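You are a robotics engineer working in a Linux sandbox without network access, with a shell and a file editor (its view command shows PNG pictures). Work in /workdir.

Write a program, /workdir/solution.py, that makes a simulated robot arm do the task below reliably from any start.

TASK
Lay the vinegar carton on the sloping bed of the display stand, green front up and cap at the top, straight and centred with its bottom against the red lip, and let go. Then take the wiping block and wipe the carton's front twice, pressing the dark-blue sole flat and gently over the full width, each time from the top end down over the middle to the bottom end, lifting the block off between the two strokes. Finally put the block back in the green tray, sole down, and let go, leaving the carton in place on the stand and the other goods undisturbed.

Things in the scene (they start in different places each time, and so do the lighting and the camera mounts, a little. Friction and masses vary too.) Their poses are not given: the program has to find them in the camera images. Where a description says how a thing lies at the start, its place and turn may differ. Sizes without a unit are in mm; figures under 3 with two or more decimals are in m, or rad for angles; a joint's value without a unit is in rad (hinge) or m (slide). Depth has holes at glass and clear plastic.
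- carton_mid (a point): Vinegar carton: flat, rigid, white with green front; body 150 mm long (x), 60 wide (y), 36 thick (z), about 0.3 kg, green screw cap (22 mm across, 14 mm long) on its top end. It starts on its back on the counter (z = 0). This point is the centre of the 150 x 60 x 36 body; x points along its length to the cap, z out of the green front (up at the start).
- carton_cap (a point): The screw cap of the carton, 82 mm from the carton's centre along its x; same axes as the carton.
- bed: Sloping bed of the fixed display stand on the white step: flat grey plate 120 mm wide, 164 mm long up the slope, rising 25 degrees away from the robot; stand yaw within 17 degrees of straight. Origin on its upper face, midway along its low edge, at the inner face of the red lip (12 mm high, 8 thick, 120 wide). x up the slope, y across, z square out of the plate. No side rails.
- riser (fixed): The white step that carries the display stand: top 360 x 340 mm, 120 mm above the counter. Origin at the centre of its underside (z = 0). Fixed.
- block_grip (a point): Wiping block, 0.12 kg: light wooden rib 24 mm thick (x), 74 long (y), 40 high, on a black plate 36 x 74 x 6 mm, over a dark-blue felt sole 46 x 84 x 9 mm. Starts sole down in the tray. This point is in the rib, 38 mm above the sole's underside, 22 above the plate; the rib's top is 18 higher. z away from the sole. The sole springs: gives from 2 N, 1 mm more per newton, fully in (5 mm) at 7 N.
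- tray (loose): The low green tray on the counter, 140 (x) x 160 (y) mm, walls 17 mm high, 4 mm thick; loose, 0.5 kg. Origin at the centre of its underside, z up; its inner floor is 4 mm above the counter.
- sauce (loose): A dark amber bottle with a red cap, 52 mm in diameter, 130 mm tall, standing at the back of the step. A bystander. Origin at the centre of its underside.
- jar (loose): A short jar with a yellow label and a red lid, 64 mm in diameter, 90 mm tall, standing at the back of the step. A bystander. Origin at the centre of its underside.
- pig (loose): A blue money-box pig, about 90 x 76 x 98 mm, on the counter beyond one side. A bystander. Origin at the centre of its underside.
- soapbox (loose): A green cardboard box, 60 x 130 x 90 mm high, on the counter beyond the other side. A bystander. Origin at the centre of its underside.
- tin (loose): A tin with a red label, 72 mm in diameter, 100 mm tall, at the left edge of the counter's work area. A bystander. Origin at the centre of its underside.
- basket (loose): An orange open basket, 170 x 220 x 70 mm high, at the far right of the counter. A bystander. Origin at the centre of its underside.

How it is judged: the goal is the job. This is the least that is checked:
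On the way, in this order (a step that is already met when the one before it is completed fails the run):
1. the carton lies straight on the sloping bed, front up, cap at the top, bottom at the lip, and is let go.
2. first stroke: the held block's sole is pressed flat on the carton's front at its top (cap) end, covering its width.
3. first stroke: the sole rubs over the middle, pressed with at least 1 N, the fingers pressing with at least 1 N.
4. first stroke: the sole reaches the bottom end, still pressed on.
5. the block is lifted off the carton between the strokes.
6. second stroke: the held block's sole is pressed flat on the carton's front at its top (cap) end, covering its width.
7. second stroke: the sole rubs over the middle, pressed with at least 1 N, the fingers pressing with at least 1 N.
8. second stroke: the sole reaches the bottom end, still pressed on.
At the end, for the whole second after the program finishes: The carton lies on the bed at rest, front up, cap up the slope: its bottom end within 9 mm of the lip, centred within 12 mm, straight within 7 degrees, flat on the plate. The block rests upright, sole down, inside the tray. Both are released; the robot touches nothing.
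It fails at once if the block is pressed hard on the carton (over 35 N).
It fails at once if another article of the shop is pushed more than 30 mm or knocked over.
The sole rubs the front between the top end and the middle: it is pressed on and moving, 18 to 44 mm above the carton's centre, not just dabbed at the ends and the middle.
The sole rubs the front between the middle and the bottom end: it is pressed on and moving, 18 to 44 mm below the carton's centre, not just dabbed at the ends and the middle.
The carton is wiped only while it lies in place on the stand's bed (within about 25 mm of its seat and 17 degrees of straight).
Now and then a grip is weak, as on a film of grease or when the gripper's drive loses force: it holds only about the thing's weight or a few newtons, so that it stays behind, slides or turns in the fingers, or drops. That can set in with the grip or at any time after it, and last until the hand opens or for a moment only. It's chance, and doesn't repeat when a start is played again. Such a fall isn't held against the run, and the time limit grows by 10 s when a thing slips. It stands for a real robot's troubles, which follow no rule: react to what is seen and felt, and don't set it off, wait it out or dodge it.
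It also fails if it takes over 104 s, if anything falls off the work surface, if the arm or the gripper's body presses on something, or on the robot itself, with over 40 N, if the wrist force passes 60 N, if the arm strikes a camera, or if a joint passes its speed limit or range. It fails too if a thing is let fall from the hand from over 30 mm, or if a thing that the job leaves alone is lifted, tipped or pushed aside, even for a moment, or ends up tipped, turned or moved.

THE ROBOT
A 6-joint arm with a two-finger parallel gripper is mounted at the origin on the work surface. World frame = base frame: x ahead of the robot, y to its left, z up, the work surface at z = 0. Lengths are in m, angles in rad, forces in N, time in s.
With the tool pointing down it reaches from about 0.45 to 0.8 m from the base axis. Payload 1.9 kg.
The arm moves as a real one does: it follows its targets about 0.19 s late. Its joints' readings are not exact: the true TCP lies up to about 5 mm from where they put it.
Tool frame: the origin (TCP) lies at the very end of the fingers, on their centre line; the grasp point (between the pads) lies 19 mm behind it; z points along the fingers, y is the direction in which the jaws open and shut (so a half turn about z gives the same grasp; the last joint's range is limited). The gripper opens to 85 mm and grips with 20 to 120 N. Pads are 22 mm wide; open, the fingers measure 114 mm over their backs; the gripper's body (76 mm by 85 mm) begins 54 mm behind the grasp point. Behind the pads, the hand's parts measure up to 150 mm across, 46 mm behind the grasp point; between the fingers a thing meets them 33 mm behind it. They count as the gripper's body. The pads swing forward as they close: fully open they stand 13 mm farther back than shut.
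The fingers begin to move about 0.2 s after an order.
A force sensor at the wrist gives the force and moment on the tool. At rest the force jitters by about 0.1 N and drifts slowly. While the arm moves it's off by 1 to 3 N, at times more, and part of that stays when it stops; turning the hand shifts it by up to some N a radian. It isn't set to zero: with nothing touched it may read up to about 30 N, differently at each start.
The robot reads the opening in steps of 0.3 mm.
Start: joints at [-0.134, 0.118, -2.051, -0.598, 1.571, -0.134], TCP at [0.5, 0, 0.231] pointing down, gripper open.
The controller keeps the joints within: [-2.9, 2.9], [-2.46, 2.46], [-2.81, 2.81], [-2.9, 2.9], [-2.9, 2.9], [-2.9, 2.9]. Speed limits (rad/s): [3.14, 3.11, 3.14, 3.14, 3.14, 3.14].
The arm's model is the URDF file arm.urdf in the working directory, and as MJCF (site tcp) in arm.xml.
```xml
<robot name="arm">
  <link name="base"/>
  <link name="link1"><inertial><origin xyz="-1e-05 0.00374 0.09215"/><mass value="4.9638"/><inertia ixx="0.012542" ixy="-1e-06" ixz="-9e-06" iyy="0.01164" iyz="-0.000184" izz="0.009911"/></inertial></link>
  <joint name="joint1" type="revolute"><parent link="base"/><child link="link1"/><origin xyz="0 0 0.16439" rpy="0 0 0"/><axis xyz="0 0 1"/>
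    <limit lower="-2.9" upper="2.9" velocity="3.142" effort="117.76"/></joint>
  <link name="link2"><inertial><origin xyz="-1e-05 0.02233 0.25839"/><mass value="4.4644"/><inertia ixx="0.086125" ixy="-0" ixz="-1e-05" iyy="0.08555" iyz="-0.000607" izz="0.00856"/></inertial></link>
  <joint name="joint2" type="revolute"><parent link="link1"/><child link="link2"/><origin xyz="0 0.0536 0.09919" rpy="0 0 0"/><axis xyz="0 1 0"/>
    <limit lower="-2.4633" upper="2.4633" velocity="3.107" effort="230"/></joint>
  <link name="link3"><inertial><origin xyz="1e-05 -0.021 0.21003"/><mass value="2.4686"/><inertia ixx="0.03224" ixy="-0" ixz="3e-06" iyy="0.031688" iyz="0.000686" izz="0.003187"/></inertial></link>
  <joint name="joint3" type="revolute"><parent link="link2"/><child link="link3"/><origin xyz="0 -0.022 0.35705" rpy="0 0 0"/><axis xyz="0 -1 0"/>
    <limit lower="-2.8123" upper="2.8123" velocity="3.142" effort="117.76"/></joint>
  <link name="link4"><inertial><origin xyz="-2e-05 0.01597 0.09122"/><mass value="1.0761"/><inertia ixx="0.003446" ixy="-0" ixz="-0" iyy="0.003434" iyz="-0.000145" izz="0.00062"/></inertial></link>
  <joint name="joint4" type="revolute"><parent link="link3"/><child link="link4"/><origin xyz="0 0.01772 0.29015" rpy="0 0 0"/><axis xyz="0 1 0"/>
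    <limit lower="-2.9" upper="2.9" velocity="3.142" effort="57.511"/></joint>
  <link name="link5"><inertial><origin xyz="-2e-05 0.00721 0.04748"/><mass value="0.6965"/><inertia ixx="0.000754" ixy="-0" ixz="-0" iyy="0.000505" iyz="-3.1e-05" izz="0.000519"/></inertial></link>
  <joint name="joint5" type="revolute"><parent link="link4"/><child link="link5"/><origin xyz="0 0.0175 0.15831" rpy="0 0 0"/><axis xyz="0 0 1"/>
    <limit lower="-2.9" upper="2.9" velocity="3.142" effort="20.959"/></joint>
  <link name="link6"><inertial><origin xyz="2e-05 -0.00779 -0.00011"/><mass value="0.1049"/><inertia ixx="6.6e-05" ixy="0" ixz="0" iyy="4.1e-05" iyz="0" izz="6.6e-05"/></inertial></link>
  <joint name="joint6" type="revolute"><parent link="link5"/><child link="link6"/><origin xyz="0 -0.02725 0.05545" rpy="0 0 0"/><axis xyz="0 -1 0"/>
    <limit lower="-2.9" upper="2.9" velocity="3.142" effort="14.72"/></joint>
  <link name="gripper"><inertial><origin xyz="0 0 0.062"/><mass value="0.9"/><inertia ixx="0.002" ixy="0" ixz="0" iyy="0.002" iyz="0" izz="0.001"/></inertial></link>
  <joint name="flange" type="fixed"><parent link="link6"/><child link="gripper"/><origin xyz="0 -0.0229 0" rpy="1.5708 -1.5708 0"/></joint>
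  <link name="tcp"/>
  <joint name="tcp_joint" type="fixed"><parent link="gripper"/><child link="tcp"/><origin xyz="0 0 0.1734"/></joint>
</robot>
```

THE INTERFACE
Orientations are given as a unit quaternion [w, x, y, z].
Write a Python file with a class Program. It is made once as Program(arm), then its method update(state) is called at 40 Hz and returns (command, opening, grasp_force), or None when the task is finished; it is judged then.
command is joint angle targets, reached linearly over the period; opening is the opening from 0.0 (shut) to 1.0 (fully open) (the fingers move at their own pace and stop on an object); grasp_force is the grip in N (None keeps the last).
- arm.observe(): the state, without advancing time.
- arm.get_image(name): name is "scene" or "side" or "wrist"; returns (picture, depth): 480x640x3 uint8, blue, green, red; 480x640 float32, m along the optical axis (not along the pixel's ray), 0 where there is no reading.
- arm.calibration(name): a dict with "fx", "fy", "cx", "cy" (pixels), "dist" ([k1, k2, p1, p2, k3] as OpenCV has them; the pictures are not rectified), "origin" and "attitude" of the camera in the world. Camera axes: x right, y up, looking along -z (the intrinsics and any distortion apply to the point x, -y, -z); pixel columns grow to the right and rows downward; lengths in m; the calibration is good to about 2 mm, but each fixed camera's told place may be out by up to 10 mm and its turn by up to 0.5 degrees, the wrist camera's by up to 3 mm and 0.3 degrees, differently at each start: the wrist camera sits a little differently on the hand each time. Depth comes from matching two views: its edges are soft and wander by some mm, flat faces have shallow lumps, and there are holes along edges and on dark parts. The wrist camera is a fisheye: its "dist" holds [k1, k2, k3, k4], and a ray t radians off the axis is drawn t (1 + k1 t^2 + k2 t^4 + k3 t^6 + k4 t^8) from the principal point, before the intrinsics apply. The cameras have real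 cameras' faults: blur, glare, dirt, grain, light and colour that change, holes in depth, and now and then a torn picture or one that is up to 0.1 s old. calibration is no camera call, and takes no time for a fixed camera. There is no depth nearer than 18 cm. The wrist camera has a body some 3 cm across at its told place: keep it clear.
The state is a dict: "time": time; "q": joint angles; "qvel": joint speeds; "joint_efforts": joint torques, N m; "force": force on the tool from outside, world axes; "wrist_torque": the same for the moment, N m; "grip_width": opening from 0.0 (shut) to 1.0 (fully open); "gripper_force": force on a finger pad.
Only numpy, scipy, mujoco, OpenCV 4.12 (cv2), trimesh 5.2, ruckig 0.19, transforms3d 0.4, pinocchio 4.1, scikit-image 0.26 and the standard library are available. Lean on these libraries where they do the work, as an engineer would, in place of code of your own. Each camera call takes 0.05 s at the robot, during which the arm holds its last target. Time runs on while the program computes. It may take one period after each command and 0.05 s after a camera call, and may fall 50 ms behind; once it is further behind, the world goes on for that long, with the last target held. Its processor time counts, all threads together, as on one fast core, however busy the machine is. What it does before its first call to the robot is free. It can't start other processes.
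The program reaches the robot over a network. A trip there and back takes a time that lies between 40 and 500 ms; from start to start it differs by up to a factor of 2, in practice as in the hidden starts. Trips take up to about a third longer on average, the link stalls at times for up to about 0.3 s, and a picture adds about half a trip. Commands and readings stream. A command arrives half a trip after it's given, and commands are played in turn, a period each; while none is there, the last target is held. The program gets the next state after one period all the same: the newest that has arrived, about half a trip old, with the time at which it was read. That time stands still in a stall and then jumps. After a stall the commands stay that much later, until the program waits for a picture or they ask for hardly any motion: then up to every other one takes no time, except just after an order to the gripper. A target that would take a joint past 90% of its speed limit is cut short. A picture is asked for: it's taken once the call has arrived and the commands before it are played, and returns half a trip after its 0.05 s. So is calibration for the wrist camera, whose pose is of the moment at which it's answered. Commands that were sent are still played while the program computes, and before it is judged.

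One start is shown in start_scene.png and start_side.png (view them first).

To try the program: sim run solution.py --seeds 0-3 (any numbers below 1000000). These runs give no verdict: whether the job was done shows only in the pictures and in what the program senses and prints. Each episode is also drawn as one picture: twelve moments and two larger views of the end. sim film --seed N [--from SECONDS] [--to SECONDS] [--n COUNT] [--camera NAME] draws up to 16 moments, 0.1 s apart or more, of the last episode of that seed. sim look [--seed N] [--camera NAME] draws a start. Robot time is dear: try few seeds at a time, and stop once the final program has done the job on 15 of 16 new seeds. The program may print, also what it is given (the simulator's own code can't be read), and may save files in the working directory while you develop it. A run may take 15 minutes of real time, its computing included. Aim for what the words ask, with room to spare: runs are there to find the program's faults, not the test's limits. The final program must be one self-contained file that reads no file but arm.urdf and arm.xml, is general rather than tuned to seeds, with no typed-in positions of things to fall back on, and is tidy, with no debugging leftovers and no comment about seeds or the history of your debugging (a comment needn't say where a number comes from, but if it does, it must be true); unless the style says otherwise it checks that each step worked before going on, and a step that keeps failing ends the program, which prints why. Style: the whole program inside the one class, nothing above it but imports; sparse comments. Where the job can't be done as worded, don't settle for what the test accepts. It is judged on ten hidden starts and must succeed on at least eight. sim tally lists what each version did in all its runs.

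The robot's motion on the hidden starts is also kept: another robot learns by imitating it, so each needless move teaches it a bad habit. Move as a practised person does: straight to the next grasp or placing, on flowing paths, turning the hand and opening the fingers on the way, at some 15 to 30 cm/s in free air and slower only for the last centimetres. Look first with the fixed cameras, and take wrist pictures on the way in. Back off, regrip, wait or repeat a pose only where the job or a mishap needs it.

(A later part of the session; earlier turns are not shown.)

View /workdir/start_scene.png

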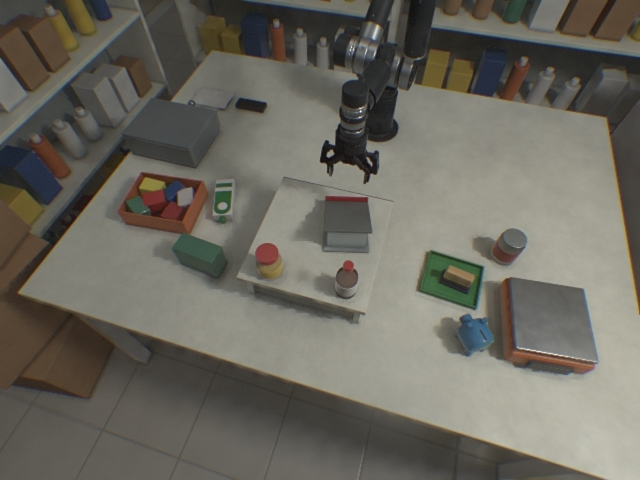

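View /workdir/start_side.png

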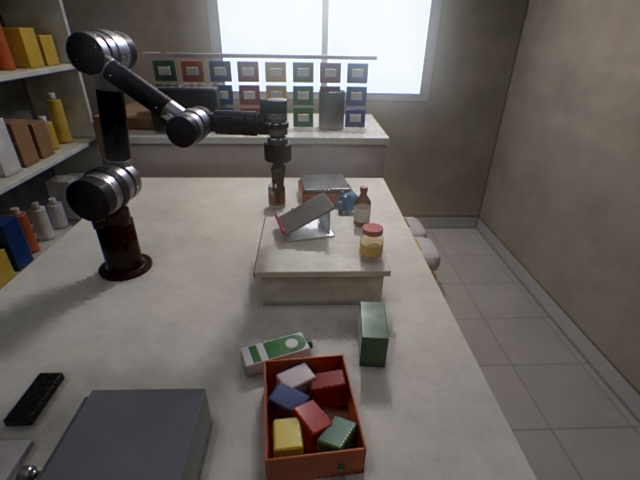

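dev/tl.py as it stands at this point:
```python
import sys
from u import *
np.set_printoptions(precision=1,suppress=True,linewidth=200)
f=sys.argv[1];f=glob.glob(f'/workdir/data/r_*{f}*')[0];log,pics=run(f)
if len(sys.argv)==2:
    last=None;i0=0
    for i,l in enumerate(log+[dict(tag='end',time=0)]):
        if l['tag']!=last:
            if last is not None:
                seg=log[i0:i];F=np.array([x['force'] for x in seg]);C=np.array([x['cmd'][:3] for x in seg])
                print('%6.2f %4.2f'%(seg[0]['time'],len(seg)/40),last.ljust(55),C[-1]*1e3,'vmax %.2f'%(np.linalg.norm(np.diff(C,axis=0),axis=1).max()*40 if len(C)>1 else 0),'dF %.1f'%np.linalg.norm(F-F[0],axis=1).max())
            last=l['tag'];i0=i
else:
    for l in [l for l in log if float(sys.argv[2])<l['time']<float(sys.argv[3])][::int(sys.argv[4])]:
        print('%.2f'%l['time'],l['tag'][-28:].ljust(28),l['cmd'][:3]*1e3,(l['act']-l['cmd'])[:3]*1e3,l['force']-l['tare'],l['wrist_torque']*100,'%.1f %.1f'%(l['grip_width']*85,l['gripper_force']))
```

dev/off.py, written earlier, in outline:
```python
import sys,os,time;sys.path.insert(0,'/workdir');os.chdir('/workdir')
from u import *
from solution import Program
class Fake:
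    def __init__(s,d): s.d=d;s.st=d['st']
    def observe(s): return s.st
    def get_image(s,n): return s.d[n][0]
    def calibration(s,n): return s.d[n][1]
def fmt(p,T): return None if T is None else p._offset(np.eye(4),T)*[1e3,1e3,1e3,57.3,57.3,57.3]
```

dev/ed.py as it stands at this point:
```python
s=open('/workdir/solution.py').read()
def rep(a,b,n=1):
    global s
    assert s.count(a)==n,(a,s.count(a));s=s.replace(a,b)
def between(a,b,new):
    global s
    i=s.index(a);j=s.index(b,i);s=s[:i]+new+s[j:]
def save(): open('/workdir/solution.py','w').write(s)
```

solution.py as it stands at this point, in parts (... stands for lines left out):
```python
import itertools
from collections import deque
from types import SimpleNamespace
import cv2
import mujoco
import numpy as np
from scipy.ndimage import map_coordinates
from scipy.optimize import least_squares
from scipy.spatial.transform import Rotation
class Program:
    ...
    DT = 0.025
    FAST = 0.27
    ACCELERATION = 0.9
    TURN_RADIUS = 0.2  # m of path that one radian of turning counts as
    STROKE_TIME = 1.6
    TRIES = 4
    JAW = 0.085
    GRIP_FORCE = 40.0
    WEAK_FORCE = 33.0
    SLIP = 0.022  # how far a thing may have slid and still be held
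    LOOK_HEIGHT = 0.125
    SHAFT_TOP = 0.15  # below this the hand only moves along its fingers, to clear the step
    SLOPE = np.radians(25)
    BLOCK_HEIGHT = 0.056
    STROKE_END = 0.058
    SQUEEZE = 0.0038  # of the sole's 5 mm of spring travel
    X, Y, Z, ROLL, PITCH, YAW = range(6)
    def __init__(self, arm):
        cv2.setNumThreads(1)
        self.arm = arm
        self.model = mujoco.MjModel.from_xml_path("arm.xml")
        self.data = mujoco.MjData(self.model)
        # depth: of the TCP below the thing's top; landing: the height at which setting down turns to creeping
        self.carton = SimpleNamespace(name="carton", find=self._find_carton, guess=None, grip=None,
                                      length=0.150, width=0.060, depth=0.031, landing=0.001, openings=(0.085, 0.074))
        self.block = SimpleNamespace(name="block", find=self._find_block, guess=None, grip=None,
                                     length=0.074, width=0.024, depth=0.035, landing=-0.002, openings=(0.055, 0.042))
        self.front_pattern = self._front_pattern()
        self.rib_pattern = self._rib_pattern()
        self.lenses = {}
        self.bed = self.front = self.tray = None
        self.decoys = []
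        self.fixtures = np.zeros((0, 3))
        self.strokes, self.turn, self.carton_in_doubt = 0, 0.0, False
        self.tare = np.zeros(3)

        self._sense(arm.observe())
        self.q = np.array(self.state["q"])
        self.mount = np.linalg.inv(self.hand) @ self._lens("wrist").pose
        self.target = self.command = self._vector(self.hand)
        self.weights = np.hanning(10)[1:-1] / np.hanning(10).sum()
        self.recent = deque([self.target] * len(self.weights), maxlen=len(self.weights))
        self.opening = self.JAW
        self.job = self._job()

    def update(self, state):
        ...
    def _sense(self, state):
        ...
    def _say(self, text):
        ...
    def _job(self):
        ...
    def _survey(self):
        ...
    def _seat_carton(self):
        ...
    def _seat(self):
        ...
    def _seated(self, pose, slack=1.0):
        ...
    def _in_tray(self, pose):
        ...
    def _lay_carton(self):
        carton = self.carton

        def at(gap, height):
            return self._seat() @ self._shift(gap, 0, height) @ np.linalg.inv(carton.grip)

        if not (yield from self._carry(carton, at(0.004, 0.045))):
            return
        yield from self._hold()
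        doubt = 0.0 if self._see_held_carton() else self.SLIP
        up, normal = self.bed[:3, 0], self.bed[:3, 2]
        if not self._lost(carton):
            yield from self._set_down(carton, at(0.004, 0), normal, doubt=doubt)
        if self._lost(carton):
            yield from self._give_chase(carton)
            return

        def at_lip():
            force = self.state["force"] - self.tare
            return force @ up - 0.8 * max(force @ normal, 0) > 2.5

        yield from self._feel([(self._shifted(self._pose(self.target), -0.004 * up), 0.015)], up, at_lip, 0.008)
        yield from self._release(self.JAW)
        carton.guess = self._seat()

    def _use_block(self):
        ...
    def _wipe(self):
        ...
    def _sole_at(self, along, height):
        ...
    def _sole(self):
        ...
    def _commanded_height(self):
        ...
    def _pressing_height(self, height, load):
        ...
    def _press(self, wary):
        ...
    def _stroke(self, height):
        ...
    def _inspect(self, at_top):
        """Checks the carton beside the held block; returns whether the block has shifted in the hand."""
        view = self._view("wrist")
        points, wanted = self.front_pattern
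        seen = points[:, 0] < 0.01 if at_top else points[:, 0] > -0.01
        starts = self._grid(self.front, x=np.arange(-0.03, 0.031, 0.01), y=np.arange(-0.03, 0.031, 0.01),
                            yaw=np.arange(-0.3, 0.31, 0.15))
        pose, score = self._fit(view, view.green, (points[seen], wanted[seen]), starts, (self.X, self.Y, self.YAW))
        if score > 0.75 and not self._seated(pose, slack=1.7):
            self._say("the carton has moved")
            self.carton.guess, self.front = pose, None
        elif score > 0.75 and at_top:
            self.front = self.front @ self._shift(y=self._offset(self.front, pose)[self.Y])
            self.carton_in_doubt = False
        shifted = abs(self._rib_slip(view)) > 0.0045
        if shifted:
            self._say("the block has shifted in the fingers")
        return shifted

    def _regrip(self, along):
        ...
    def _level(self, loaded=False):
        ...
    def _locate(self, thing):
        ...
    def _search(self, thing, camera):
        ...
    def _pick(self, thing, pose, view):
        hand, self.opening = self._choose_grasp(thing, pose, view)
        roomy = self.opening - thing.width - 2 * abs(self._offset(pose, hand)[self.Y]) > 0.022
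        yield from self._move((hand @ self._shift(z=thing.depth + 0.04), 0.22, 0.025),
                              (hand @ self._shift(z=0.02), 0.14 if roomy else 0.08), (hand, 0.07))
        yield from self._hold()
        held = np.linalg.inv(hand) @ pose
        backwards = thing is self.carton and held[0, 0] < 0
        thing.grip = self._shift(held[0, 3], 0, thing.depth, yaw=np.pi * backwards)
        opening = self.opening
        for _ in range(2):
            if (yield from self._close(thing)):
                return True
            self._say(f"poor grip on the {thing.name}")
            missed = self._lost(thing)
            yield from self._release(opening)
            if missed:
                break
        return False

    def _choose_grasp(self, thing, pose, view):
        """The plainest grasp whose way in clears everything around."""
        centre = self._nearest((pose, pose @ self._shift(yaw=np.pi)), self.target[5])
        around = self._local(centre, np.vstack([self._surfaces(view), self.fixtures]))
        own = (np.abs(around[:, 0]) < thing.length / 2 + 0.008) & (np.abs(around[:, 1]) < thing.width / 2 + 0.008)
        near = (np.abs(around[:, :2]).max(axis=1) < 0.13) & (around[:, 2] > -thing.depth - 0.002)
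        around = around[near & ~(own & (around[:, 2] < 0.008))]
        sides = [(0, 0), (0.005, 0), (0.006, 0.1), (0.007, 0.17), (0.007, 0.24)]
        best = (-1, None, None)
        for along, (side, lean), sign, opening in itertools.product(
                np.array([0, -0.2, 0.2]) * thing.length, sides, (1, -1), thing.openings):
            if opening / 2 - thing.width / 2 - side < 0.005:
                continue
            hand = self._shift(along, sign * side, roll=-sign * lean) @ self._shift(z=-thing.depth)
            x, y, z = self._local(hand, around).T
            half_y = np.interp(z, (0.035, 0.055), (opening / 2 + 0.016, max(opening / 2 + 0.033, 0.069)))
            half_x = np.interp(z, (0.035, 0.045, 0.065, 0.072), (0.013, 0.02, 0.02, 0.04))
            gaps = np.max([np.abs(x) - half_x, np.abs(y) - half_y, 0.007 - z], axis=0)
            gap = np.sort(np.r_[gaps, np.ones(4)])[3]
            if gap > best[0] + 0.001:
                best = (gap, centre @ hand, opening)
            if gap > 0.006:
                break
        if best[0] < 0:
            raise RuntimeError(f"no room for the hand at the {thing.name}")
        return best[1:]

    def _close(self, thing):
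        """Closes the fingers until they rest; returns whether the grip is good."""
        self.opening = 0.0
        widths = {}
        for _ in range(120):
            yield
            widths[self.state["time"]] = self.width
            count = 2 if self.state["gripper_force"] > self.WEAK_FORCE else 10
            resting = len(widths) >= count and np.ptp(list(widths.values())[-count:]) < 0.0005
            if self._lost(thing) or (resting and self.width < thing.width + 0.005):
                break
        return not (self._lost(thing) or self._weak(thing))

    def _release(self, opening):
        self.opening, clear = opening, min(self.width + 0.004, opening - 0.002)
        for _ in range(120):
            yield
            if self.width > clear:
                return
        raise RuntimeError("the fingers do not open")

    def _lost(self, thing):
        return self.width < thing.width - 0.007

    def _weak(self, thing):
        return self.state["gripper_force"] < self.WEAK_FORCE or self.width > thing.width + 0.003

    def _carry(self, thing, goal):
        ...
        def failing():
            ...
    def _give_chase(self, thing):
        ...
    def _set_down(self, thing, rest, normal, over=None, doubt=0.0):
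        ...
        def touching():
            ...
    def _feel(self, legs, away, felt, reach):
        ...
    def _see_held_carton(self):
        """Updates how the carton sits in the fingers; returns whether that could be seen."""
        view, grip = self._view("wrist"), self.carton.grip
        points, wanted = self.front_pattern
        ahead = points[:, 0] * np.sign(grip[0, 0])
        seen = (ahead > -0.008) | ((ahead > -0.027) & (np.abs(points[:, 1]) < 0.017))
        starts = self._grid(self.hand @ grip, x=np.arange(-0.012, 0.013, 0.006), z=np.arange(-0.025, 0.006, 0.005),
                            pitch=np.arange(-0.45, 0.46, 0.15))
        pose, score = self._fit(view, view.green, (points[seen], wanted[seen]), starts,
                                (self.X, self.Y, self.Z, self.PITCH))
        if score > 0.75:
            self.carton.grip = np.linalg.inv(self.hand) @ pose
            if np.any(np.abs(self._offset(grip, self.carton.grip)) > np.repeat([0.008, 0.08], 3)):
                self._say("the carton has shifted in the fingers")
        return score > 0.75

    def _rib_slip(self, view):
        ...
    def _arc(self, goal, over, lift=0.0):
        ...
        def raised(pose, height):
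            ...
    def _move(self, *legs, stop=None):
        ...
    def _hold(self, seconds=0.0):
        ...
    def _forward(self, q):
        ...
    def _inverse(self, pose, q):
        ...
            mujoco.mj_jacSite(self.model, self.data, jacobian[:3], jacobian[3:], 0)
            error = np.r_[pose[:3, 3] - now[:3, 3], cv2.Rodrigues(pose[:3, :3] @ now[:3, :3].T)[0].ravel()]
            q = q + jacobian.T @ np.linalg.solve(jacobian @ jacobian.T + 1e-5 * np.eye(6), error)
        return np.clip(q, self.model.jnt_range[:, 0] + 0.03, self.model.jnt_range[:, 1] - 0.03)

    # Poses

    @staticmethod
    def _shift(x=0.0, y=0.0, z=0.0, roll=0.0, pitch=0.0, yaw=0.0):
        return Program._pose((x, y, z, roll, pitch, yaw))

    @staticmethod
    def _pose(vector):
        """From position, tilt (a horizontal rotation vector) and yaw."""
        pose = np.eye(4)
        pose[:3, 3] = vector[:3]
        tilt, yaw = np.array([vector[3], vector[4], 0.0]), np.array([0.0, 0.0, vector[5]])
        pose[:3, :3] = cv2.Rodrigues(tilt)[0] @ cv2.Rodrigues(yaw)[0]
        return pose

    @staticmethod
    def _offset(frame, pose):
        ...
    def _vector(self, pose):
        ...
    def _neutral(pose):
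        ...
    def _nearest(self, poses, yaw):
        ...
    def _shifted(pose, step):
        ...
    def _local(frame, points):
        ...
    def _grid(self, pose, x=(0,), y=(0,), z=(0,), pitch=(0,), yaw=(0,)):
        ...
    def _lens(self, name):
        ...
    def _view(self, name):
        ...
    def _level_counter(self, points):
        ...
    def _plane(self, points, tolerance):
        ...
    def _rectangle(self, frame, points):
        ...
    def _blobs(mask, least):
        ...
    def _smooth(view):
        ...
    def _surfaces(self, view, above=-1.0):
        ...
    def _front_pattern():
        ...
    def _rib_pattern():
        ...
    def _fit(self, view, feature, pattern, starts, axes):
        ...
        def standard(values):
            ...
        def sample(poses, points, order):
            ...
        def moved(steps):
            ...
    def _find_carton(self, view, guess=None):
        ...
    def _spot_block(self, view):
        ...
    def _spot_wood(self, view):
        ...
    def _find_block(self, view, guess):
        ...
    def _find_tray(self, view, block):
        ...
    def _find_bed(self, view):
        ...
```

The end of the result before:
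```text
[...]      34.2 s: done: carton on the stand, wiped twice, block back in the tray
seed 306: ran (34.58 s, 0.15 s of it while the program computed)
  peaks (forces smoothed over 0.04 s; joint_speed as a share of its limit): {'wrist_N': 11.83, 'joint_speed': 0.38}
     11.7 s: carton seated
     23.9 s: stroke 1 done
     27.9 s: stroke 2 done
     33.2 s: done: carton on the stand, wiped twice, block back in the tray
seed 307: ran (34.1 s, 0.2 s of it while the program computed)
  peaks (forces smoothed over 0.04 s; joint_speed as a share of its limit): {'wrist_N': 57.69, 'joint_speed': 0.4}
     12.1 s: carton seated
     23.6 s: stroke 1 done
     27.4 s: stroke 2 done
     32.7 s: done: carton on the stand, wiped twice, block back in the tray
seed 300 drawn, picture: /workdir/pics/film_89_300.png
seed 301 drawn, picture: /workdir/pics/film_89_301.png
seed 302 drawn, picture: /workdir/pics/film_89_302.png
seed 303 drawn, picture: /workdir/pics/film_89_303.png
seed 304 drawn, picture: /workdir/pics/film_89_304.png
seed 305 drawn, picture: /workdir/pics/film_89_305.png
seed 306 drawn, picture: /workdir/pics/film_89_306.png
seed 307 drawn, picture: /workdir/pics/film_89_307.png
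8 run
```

```bash
cd /workdir; sim film --seed 307 --from 2.5 --to 11 --n 16 --camera wrist; cp pics/part_*_307.png pics/b.png; mv data/r_* data/old; sim run dev/logged.py --seeds 307; cd dev; python tl.py '' | cut -c1-125
```

View /workdir/pics/film_89_307.png

View /workdir/pics/b.png

```text
picture: /workdir/pics/part_1_307.png
seed 307: ran (35.04 s, 0.12 s of it while the program computed)
  peaks (forces smoothed over 0.04 s; joint_speed as a share of its limit): {'wrist_N': 39.06, 'joint_speed': 0.39}
  printed:
    /workdir/data/r_1799220026904663173.pkl
           grasp carton [563.9, 281.9, 36.6, 0.1, -0.3, -4.8] [0.0, 1.8, -30.6, -9.7, 0.0, -0.0] 0.085
           seat err [-0.0, 4.4, 0.7, -0.3, -0.1, -0.5]
     12.1 s: carton seated
           grasp block [511.0, -329.9, 59.4, -0.1, -0.3, 95.5] [0.0, 0.0, -35.0, 0.0, 0.0, 180.0] 0.055
           seat err [-2.9, 6.2, 0.7, -0.3, -0.1, -0.3]
           stroke h -5.0 load 3.0..6.5 mean 5.6 True
           seat err [-3.9, 5.5, 0.7, -0.3, -0.1, -0.4]
     24.0 s: stroke 1 done
           stroke h -5.3 load 3.6..6.8 mean 5.8 True
           seat err [-4.1, 5.3, 0.7, -0.3, -0.1, -0.4]
     28.3 s: stroke 2 done
           tray err [1.0, 1.7, 2.0, 0.0, 0.1, 0.8]
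     33.7 s: done: carton on the stand, wiped twice, block back in the tray
seed 307 drawn, picture: /workdir/pics/film_90_307.png
1 run
  0.11 1.52 _seat_carton/_locate/_move                              [541.9 285.9 163.2] vmax 0.27 dF 2.3
  2.19 0.40 _seat_carton/_locate/_hold                              [541.9 286.  160.4] vmax 0.03 dF 1.9
  2.62 1.38 _seat_carton/_pick/_move                                [564.2 284.2   8.7] vmax 0.21 dF 2.7
  4.35 0.15 _seat_carton/_pick/_hold                                [564.2 283.7   6. ] vmax 0.03 dF 1.0
  4.47 0.60 _seat_carton/_pick/_close                               [564.2 283.7   6. ] vmax 0.00 dF 18.8
  5.12 2.33 _seat_carton/_lay_carton/_carry/_move                   [564.7   4.8 233.9] vmax 0.27 dF 19.1
  7.44 0.15 _seat_carton/_lay_carton/_hold                          [566.2   3.8 230.7] vmax 0.04 dF 3.2
  7.59 0.88 _seat_carton/_lay_carton/_set_down/_feel/_move          [584.1   9.5 191.3] vmax 0.12 dF 2.2
  8.77 0.40 _seat_carton/_lay_carton/_set_down/_feel                [584.8   9.5 189.7] vmax 0.01 dF 1.6
  9.15 0.33 _seat_carton/_lay_carton/_feel/_move                    [579.4   9.2 193.9] vmax 0.05 dF 34.2
  9.47 0.35 _seat_carton/_lay_carton/_feel                          [578.2   9.1 193.3] vmax 0.01 dF 31.0
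  9.82 0.65 _seat_carton/_lay_carton/_release                       [585.2   9.5 196.6] vmax 0.07 dF 7.7
 10.48 0.88 _seat_carton/_locate/_move                              [508.3   0.3 322.7] vmax 0.27 dF 2.8
 11.35 0.40 _seat_carton/_locate/_hold                              [506.7   0.1 325.4] vmax 0.04 dF 2.0
 11.76 2.27 _locate/_move                                           [ 507.2 -308.8  188. ] vmax 0.26 dF 4.1
 14.46 0.40 _locate/_hold                                           [ 507.2 -308.9  185. ] vmax 0.03 dF 2.3
 14.85 1.23 _pick/_move                                             [ 511.1 -330.    27.3] vmax 0.22 dF 2.8
 16.39 0.15 _pick/_hold                                             [ 511.2 -330.    24.4] vmax 0.03 dF 1.1
 16.57 0.62 _pick/_close                                            [ 511.2 -330.    24.4] vmax 0.00 dF 1.8
 17.19 2.50 _use_block/_carry/_move                                 [593.5   7.5 294.4] vmax 0.27 dF 5.0
 19.69 0.35 _use_block/_wipe/_hold                                  [595.2   9.8 292. ] vmax 0.04 dF 2.9
 20.02 0.47 _use_block/_wipe/_move                                  [606.3  12.1 268. ] vmax 0.08 dF 1.0
 20.77 1.15 _use_block/_wipe/_press                                 [612.1  12.6 255.6] vmax 0.03 dF 4.0
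 21.95 1.80 _use_block/_wipe/_stroke                                [507.2   6.4 206.5] vmax 0.11 dF 4.7
 23.75 1.05 _use_block/_wipe/_move                                  [605.9  12.2 268.1] vmax 0.22 dF 4.3
 25.10 1.07 _use_block/_wipe/_press                                 [612.1  12.6 255.5] vmax 0.03 dF 3.7
 26.17 1.80 _use_block/_wipe/_stroke                                [507.3   6.4 206.1] vmax 0.11 dF 4.8
 27.98 2.98 _use_block/_set_down/_feel/_move                        [ 511.  -329.9   23.5] vmax 0.27 dF 8.4
 31.25 0.42 _use_block/_set_down/_feel                              [ 511.  -329.9   21.7] vmax 0.01 dF 1.2
 31.67 0.42 _use_block/_release                                     [ 511.  -329.9   24.6] vmax 0.02 dF 2.7
 32.07 0.90 _locate/_move                                           [ 510.1 -320.2  180.7] vmax 0.27 dF 4.1
 32.98 0.40 _locate/_hold                                           [ 510.  -320.   184.4] vmax 0.04 dF 3.0
 33.38 0.03                                                         [ 510.  -320.   184.4] vmax 0.00 dF 0.0
```

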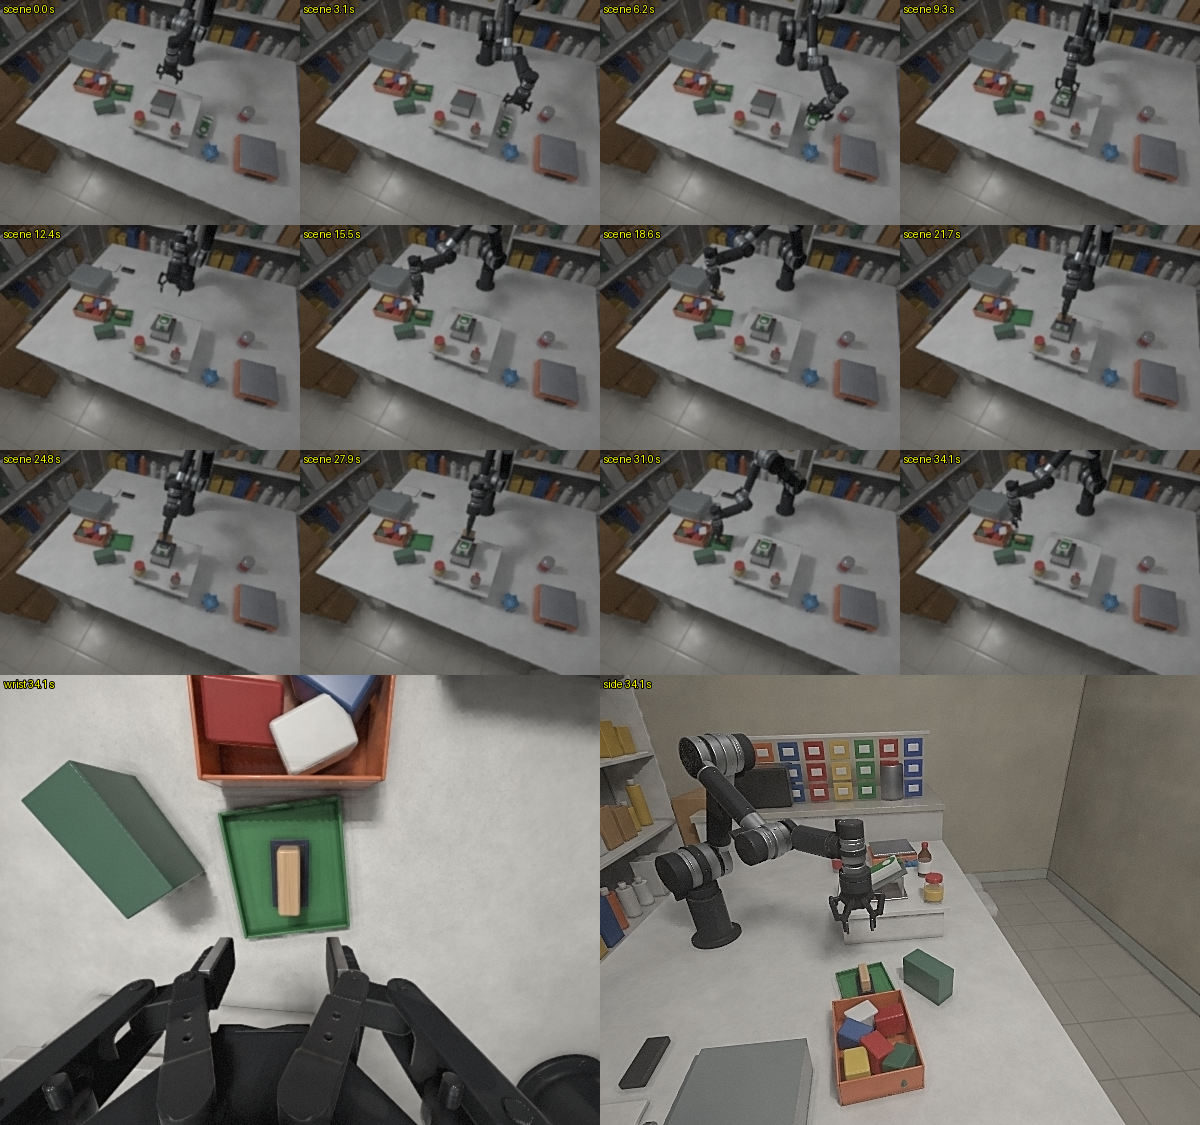

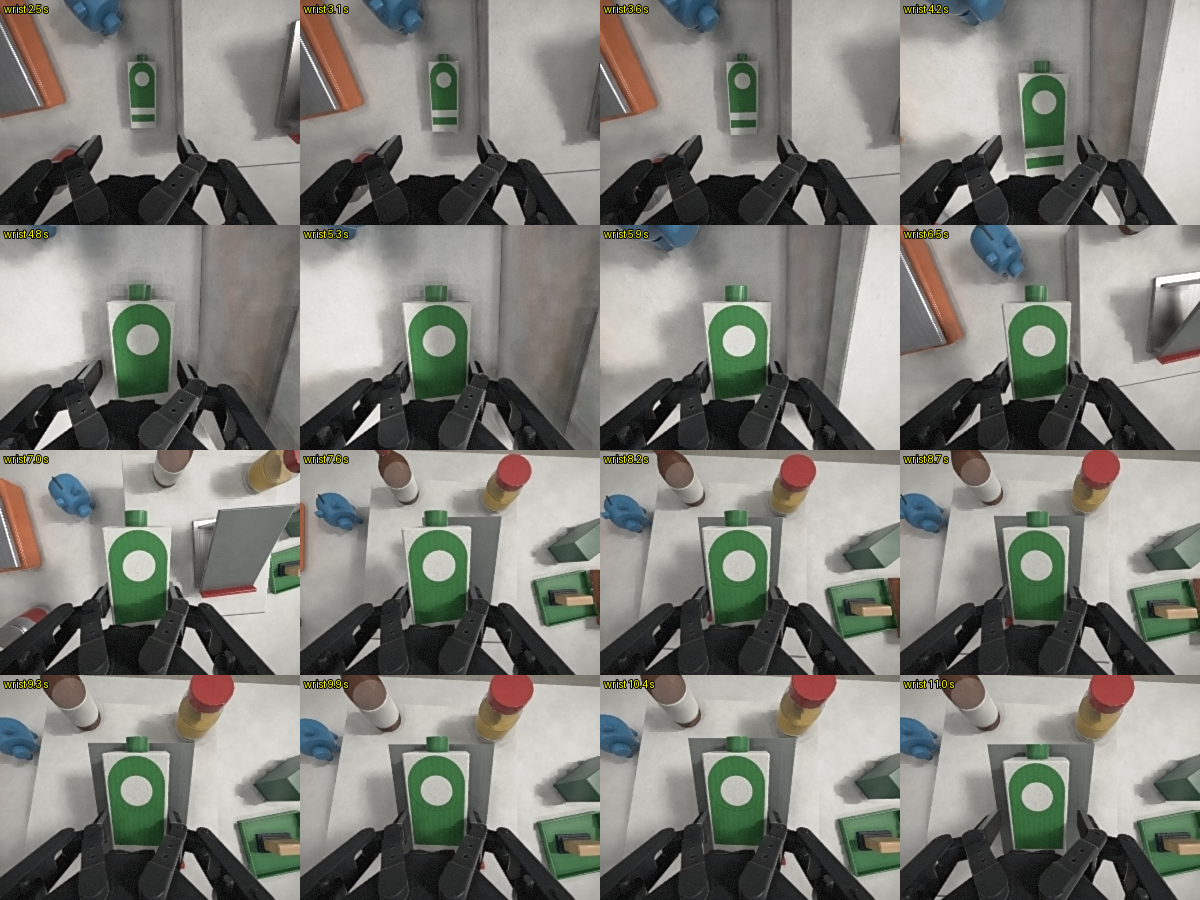

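```bash
cd /workdir/dev; python tl.py 6904663173 8.3 10.4 4 | cut -c1-130; cat > v13.py <<'E'
from off import *
for f in sorted(glob.glob('data/old/r_*'))+sorted(glob.glob('data/r_*')):
    log,pics=run(f)
    w=pics[1];a=Fake({'st':w[3],'wrist':(w[1],w[2]),'scene':(pics[0][1],pics[0][2])});p=Program(a);list(p._survey());p._say=lambda t:0
    of=p._fit
    for n,r,c,st,tag in [x for x in pics if '_see_held' in x[4] or ('_lay_carton/_measure' in x[4])][:1]:
        L=[l for l in log if '_lay_carton' in l['tag'] and '_feel' in l['tag']];B=p.bed[:3,:3];o=[]
        for axes in ((0,1,2,4),(0,1,2,3,4),(0,1,2,3,4,5)):
            S=[]
            def fit(v,fe,pa,s,ax): q=of(v,fe,pa,s,axes);S.append(q[1]);return q
            p._fit=fit;a.d[n]=(r,c);a.st=st;p.carton.grip=p._shift(z=.031);p._see_held_carton()
            o.append('%s %.3f'%(fmt(p,p.carton.grip),S[0]))
            if len(axes)==4:
                rest=p._seat()@np.linalg.inv(p.carton.grip);h=next(((l['act'][:3]-rest[:3,3])@B[:,2]*1e3 for l in L if (l['force']-l['tare'])@B[:,2]>2),np.nan)
        print(f[-12:-4],'w%.1f h%.1f'%(st['grip_width']*85,h),*o)
E
python v13.py
```

```text
8.42 carton/_set_down/_feel/_move [579.9   9.2 200.3] [-12.9  -5.   25.2] [ 0.1 -0.1 -0.3] [-4.9 61.  -0.7] 61.3 43.1
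8.51 carton/_set_down/_feel/_move [581.9   9.3 196. ] [-14.7  -5.2  27.6] [-0.1  0.2  0.1] [-4.9 61.1  1.1] 61.3 43.1
8.61 carton/_set_down/_feel/_move [583.    9.4 193.5] [-14.9  -5.4  29.6] [ 0.3 -0.5  0.2] [-9.1 61.7 -1. ] 61.3 43.1
8.71 carton/_set_down/_feel/_move [583.9   9.4 191.7] [-12.3  -4.2  26.9] [-0.4 -0.2  0.4] [-4.3 57.1  0.6] 61.3 43.1
8.82 /_lay_carton/_set_down/_feel [584.5   9.5 190.5] [-9.5 -2.5 19.3] [-0.4  0.1  0. ] [-4.7 61.2  0.6] 61.3 43.1
8.91 /_lay_carton/_set_down/_feel [584.6   9.5 190.1] [-7.3 -1.3 13.9] [-0.3 -0.4  0.1] [-4.3 60.1  1.4] 61.3 43.1
9.01 /_lay_carton/_set_down/_feel [584.7   9.5 189.9] [-5.  -0.6  9.8] [0.2 0.2 0.4] [-4.8 59.   0.7] 61.3 43.1
9.12 /_lay_carton/_set_down/_feel [584.8   9.5 189.8] [-3.1 -0.3  6.2] [-0.9  0.5  0.1] [-8.4 66.6 -4.5] 61.3 43.1
9.22 rton/_lay_carton/_feel/_move [584.    9.4 191.2] [-0.7 -0.3  4. ] [-15.7   0.7  15.1] [-24.8 223.6 -22.8] 61.3 42.8
9.30 rton/_lay_carton/_feel/_move [581.5   9.3 194.7] [ 3.1 -0.3  0.9] [-25.6   1.3  24.4] [-38.2 314.3 -33.5] 61.3 42.6
9.38 rton/_lay_carton/_feel/_move [580.1   9.2 194.2] [ 5.2 -0.2  1.4] [-0.8  1.1 11.2] [-13.8  32.7  20.8] 61.3 40.0
9.50 eat_carton/_lay_carton/_feel [578.9   9.1 193.7] [7.1 0.1 1.5] [-23.5   1.6  25.3] [-39.5 271.7  -6.6] 61.3 38.2
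9.62 eat_carton/_lay_carton/_feel [578.5   9.1 193.5] [7.8 0.3 1.4] [-10.    3.2  17. ] [  8.8 115.7  29.4] 61.0 39.0
9.72 eat_carton/_lay_carton/_feel [578.3   9.1 193.4] [8.1 0.3 1.4] [-12.8   2.6  20. ] [-16.3 146.9  17.8] 61.0 38.6
9.79 eat_carton/_lay_carton/_feel [578.2   9.1 193.3] [8.1 0.3 1.8] [ 0.6 -1.1  3.7] [-34.7  50.3  -5.9] 61.0 41.5
9.91 _carton/_lay_carton/_release [581.7   9.3 194.9] [ 2.2  0.4 -0.5] [ 2.2 -1.1 -1.4] [-6.3 54.3 -0.2] 60.7 42.8
10.01 _carton/_lay_carton/_release [585.2   9.5 196.6] [-4.   0.6 -3. ] [ 2.8 -0.8 -1.6] [-5.6 56.4  0.2] 60.7 42.8
10.11 _carton/_lay_carton/_release [585.2   9.5 196.6] [-5.4  0.9 -3.2] [ 7.5 -1.3  1.3] [-26.4 -50.4   2.3] 60.7 42.8
10.21 _carton/_lay_carton/_release [585.2   9.5 196.6] [-5.8  1.  -2.8] [ 9.8 -1.1  1.8] [-21.8 -92.8 -10.9] 60.7 42.8
10.29 _carton/_lay_carton/_release [585.2   9.5 196.6] [-5.9  0.9 -2.6] [10.1 -1.   1.9] [-13.9 -99.8 -11.2] 60.7 42.8
68000768 w58.7 h1.0 [ 0.7  0.1 31.3  0.  -0.   0. ] 0.982 [ 0.7  0.1 31.3 -0.1 -0.1  0. ] 0.982 [ 0.7  0.2 31.3 -0.  -0.2 -0.3] 0.983
03423357 w58.3 h1.9 [ 1.4 -0.9 33.4  0.  -0.3  0. ] 0.935 [ 1.5 -0.9 33.5 -0.8 -0.3  0. ] 0.934 [ 1.4 -0.8 33.5 -0.8 -0.4 -0.2] 0.934
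10133945 w60.0 h2.8 [-1.1  3.  27.8  0.   2.2 -0. ] 0.971 [-0.4  3.2 29.5 -9.4  0.1  0. ] 0.989 [-0.4  3.3 29.5 -9.5  0.1 -0.1] 0.989
58812107 w58.7 h1.3 [ 0.4 -0.7 30.9 -0.  -0.2  0. ] 0.982 [ 0.4 -0.6 30.9 -1.  -0.2 -0. ] 0.982 [ 0.4 -0.3 30.9 -1.4 -0.2 -0.5] 0.982
50625156 w58.3 h0.7 [-0.1  1.8 25.6 -0.  -0.3 -0. ] 0.940 [-0.2  1.8 25.5  1.3 -0.1 -0. ] 0.940 [-0.2  1.7 25.4  1.4 -0.1  0.1] 0.940
39930235 w58.7 h1.0 [ 0.7  1.1 31.  -0.  -0.2 -0. ] 0.994 [ 0.7  1.1 31.  -0.3 -0.2  0. ] 0.994 [ 0.7  1.1 31.  -0.3 -0.2  0.1] 0.994
05680331 w58.7 h3.1 [-0.1 -1.1 31.2 -0.   1.9  0. ] 0.867 [-0.  -1.1 31.3 -0.9  1.8 -0. ] 0.867 [-0.  -1.2 31.3 -1.   1.8  0.2] 0.867
51321853 w58.7 h0.5 [ 1.  -0.7 31.5  0.  -0.1  0. ] 0.965 [ 1.  -0.6 31.6 -1.1 -0.1  0. ] 0.965 [ 1.1 -0.4 31.7 -1.7 -0.2 -0.4] 0.965
96540424 w58.7 h1.1 [ 1.1  0.3 31.2  0.  -0.   0. ] 0.995 [ 1.1  0.3 31.2  0.3 -0.   0. ] 0.995 [ 1.1  0.3 31.2  0.3 -0.  -0. ] 0.995
58283914 w58.7 h1.3 [ 0.1 -1.4 31.3 -0.   0.1 -0. ] 0.990 [ 0.  -1.4 31.3  0.3  0.1 -0. ] 0.990 [ 0.1 -1.3 31.3  0.2  0.  -0.2] 0.990
96671770 w58.7 h0.3 [ 0.4 -0.7 30.8 -0.  -0.2  0. ] 0.997 [ 0.4 -0.6 30.9 -0.5 -0.2  0. ] 0.997 [ 0.4 -0.6 30.9 -0.6 -0.2 -0.1] 0.997
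31640278 w58.7 h0.0 [ 0.9  2.9 29.7 -0.   0.1 -0. ] 0.978 [ 0.9  2.9 29.6  0.3  0.2 -0. ] 0.978 [ 0.9  2.9 29.6  0.3  0.2  0.1] 0.979
64090900 w58.7 h1.1 [-0.2  0.2 29.9  0.   0.1 -0. ] 0.991 [-0.2  0.1 29.9  0.2  0.2  0. ] 0.991 [-0.2  0.3 29.9  0.1  0.  -0.2] 0.991
73243559 w64.0 h-34.7 [-16.7   2.3  -5.9  -0.   -1.8  -0. ] 0.983 [-16.7   2.3  -6.    0.4  -1.7  -0. ] 0.983 [-16.7   2.5  -5.9   0.2  -1.8  -0.3] 0.983
06026995 w59.3 h1.0 [ 1.2 -0.2 31.5 -0.   0.1  0. ] 0.995 [ 1.2 -0.2 31.5  0.4  0.1  0. ] 0.995 [ 1.2 -0.  31.7 -0.8  0.  -0.2] 0.995
50318744 w59.3 h1.4 [ 0.1  2.4 30.7 -0.   0.3 -0. ] 0.979 [ 0.1  2.4 30.7 -0.2  0.3 -0. ] 0.979 [ 0.1  2.3 30.7 -0.2  0.4  0.2] 0.979
67908494 w59.3 h1.8 [ 0.2  2.  32.   0.   0.2 -0. ] 0.998 [ 0.2  2.  32.   0.1  0.2 -0. ] 0.998 [ 0.2  1.9 32.   0.3  0.2  0.1] 0.998
12625241 w59.3 h1.2 [ 0.6 -1.2 32.6  0.  -0.3 -0. ] 0.949 [ 0.7 -1.2 32.7 -1.2 -0.4 -0. ] 0.949 [ 0.7 -1.1 32.8 -1.5 -0.4 -0.1] 0.949
25202203 w59.3 h1.9 [ 0.7  0.5 32.1  0.  -0.2  0. ] 0.968 [ 0.6  0.5 32.1  0.7 -0.1  0. ] 0.968 [ 0.6  0.5 32.1  0.6 -0.2 -0.1] 0.968
63826006 w62.6 h7.2 [ 0.6 -2.4 29.9 -0.   1.3  0. ] 0.900 [ 0.6 -2.8 29.6 10.5  0.5 -0.8] 0.917 [ 0.6 -2.9 29.6 10.9  0.4 -0.5] 0.917
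65646136 w59.3 h-0.3 [-0.3  0.4 30.7  0.   0.3 -0. ] 0.915 [-0.3  0.3 30.6  1.4  0.5 -0. ] 0.916 [-0.3  0.3 30.6  1.3  0.5 -0. ] 0.916
07052474 w59.3 h0.8 [ 0.2  1.  31.  -0.  -0.3 -0. ] 0.971 [ 0.2  1.1 31.  -0.1 -0.3 -0. ] 0.971 [ 0.2  0.8 30.9  0.3 -0.   0.5] 0.971
89159880 w59.3 h0.8 [ 0.3 -2.4 30.4  0.  -0.1 -0. ] 0.997 [ 0.3 -2.4 30.4  0.4 -0.1 -0. ] 0.997 [ 0.3 -2.4 30.4  0.6 -0.1  0. ] 0.997
48203395 w59.3 h1.8 [-0.2 -0.5 29.3  0.  -1.9  0. ] 0.915 [-0.2 -0.5 29.3  0.  -1.9 -0. ] 0.916 [ 0.   0.2 29.8 -1.9 -2.4 -1.2] 0.916
58300499 w59.3 h1.2 [ 0.3 -0.2 32.4 -0.   0.2  0. ] 0.966 [ 0.3 -0.2 32.4  0.1  0.2  0. ] 0.966 [ 0.3 -0.1 32.4  0.2  0.1 -0.3] 0.966
26142451 w59.3 h2.2 [ 0.3  1.4 31.6  0.  -0.   0. ] 0.851 [ 0.2  1.3 31.3  2.7 -0.   0. ] 0.853 [ 0.2  1.6 31.4  1.6 -0.  -0.3] 0.852
26522650 w59.0 h-99.5 [ 1.5  0.5 28.9  0.  -0.   0. ] 0.945 [ 1.5  0.6 29.  -1.6 -0.1  0. ] 0.946 [ 1.5  0.1 29.  -2.1 -0.1  0.9] 0.947
27873197 w59.0 h1.3 [ 0.8 -0.2 31.1 -0.   0.2  0. ] 0.971 [ 0.8 -0.1 31.1 -0.4  0.2  0. ] 0.971 [ 0.9 -0.1 31.1 -0.2  0.1 -0.2] 0.971
54456127 w59.3 h1.2 [ 0.3 -1.6 31.2  0.   0.1  0. ] 0.983 [ 0.3 -1.6 31.2  0.5  0.1  0. ] 0.983 [ 0.3 -1.6 31.2  0.6  0.1 -0.1] 0.983
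70400612 w59.0 h0.6 [ 0.3  0.4 30.6  0.   0.  -0. ] 0.943 [ 0.3  0.5 30.7 -0.6 -0.  -0. ] 0.943 [ 0.3  0.3 30.7 -1.2  0.   0.4] 0.944
04663173 w61.3 h6.4 [ 0.  -4.5 31.5  0.  -0.3 -0. ] 0.960 [-0.  -4.4 31.6  6.4 -0.1 -1. ] 0.966 [-0.1 -5.1 31.4  8.4 -0.3  0. ] 0.970
```

```bash
cd /workdir/dev; python - <<'E'
from ed import *
rep('''        held = np.linalg.inv(hand) @ pose
        backwards = thing is self.carton and held[0, 0] < 0
        thing.grip = self._shift(held[0, 3], 0, thing.depth, yaw=np.pi * backwards)
''','''        held = self._offset(hand, pose)
        backwards = thing is self.carton and abs(held[self.YAW]) > np.pi / 2
        thing.grip = self._shift(held[self.X], 0, held[self.Z], roll=held[self.ROLL], yaw=np.pi * backwards)
''')
rep("roll=-sign * lean) @ self._shift(z=-thing.depth)","roll=-sign * lean) @ self._shift(z=0.02 * lean - thing.depth)")
rep('''        pose, score = self._fit(view, view.green, (points[seen], wanted[seen]), starts,
                                (self.X, self.Y, self.Z, self.PITCH))
''','''        axes = [self.X, self.Y, self.Z, self.PITCH] + [self.ROLL, self.YAW] * self._leaning(self.carton)
        pose, score = self._fit(view, view.green, (points[seen], wanted[seen]), starts, axes)
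''')
rep("doubt = 0.0 if self._see_held_carton() else self.SLIP","doubt = 0.003 * self._leaning(carton) if self._see_held_carton() else self.SLIP")
rep('''    def _lost(self, thing):''','''    @staticmethod
    def _leaning(thing):
        return bool(abs(thing.grip[1, 2]) > 0.03)

    def _lost(self, thing):''')
rep('''(resting and self.width < thing.width + 0.005):
                break
''','''(resting and self.width < thing.width + 0.008):
                break
        thing.span = min(self.width, thing.width + 0.005)
''')
rep("self.width > thing.width + 0.003","self.width > thing.span + 0.003")
rep('''        self.carton = SimpleNamespace(name="carton", find=self._find_carton, guess=None, grip=None,''','''        self.carton = SimpleNamespace(name="carton", find=self._find_carton, guess=None, grip=None, span=None,''')
rep('''find=self._find_block, guess=None, grip=None,''','''find=self._find_block, guess=None, grip=None, span=None,''')
rep("landing=0.001,","landing=0.002,")
rep("np.repeat([0.008, 0.08], 3)","np.repeat([0.008, 0.12], 3)")
save()
E
cd ..; awk 'length>120' solution.py; mv data/r_* data/old; for s in 307 101 7; do sim run dev/logged.py --seeds $s | grep -v -e printed -e drawn > dev/o2_$s & done; wait; cat dev/o2_*
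```

```text
seed 101: ran (38.93 s, 0.29 s of it while the program computed)
  peaks (forces smoothed over 0.04 s; joint_speed as a share of its limit): {'wrist_N': 14.63, 'joint_speed': 0.39}
    /workdir/data/r_1799220126756490468.pkl
           grasp carton [490.2, -350.3, 39.3, -0.1, -0.2, 17.0] [0.0, 2.3, -27.2, -9.7, -0.0, -0.0] 0.085
           seat err [-0.5, 1.6, 0.6, 0.2, -0.1, -0.1]
     15.7 s: carton seated
           grasp block [485.6, 282.5, 62.2, 0.1, -0.2, 91.7] [0.0, 0.0, -35.0, 0.0, 0.0, 0.0] 0.055
           seat err [3.3, -2.0, 0.6, 0.2, -0.1, -0.4]
           stroke h -4.8 load 4.1..7.3 mean 5.9 True
           seat err [0.2, -0.1, 0.6, 0.2, -0.1, -0.4]
     27.5 s: stroke 1 done
           stroke h -5.1 load 5.0..7.2 mean 6.1 True
           seat err [0.3, -0.3, 0.6, 0.2, -0.1, -0.4]
     32.2 s: stroke 2 done
           tray err [-2.1, -0.3, 2.2, 0.3, 0.1, -0.1]
     37.5 s: done: carton on the stand, wiped twice, block back in the tray
1 run
seed 307: ran (36.94 s, 0.23 s of it while the program computed)
  peaks (forces smoothed over 0.04 s; joint_speed as a share of its limit): {'wrist_N': 14.28, 'joint_speed': 0.35}
    /workdir/data/r_1799220126512283368.pkl
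           grasp carton [564.2, 282.1, 37.1, 0.2, -0.4, -4.7] [-0.0, 2.3, -27.2, -9.7, 0.0, 0.0] 0.085
           seat err [-0.2, 0.8, 0.8, -0.0, -0.1, -0.3]
     13.7 s: carton seated
           grasp block [510.3, -329.9, 59.5, -0.1, -0.2, 97.8] [0.0, 0.0, -35.0, 0.0, -0.0, 180.0] 0.055
           seat err [-3.4, 2.5, 0.8, -0.0, -0.1, -0.1]
           stroke h -5.6 load 3.3..7.2 mean 5.5 True
           seat err [-5.0, 1.6, 0.8, -0.0, -0.1, -0.0]
     25.7 s: stroke 1 done
           stroke h -5.6 load 4.5..7.3 mean 5.7 True
           seat err [-4.8, 1.8, 0.8, -0.0, -0.1, -0.0]
     30.2 s: stroke 2 done
           tray err [0.3, 1.4, 2.1, -0.7, 0.1, 1.4]
     35.6 s: done: carton on the stand, wiped twice, block back in the tray
1 run
seed 7: ran (36.96 s, 0.17 s of it while the program computed)
  peaks (forces smoothed over 0.04 s; joint_speed as a share of its limit): {'wrist_N': 13.97, 'joint_speed': 0.35}
    /workdir/data/r_1799220126926147069.pkl
           grasp carton [538.6, -271.6, 39.3, -0.2, -0.2, -6.3] [-0.0, -2.3, -27.2, 9.7, -0.0, 0.0] 0.085
           seat err [-0.4, 1.5, 0.4, -0.1, 0.0, 0.7]
     13.6 s: carton seated
           grasp block [517.3, 274.4, 62.1, 0.1, 0.3, 94.0] [-0.0, -0.0, -35.0, 0.0, 0.0, -0.0] 0.055
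           seat err [3.9, -0.5, 0.4, -0.1, 0.0, 0.2]
           stroke h -5.5 load 4.3..7.9 mean 6.2 True
           seat err [-1.5, 1.5, 0.4, -0.1, 0.0, 0.3]
     26.0 s: stroke 1 done
           stroke h -4.9 load 4.0..7.5 mean 5.9 True
           seat err [-2.1, 1.8, 0.4, -0.1, 0.0, 0.3]
     30.4 s: stroke 2 done
           tray err [-0.6, 0.3, 1.8, 0.4, 0.1, 1.1]
     35.5 s: done: carton on the stand, wiped twice, block back in the tray
1 run
```

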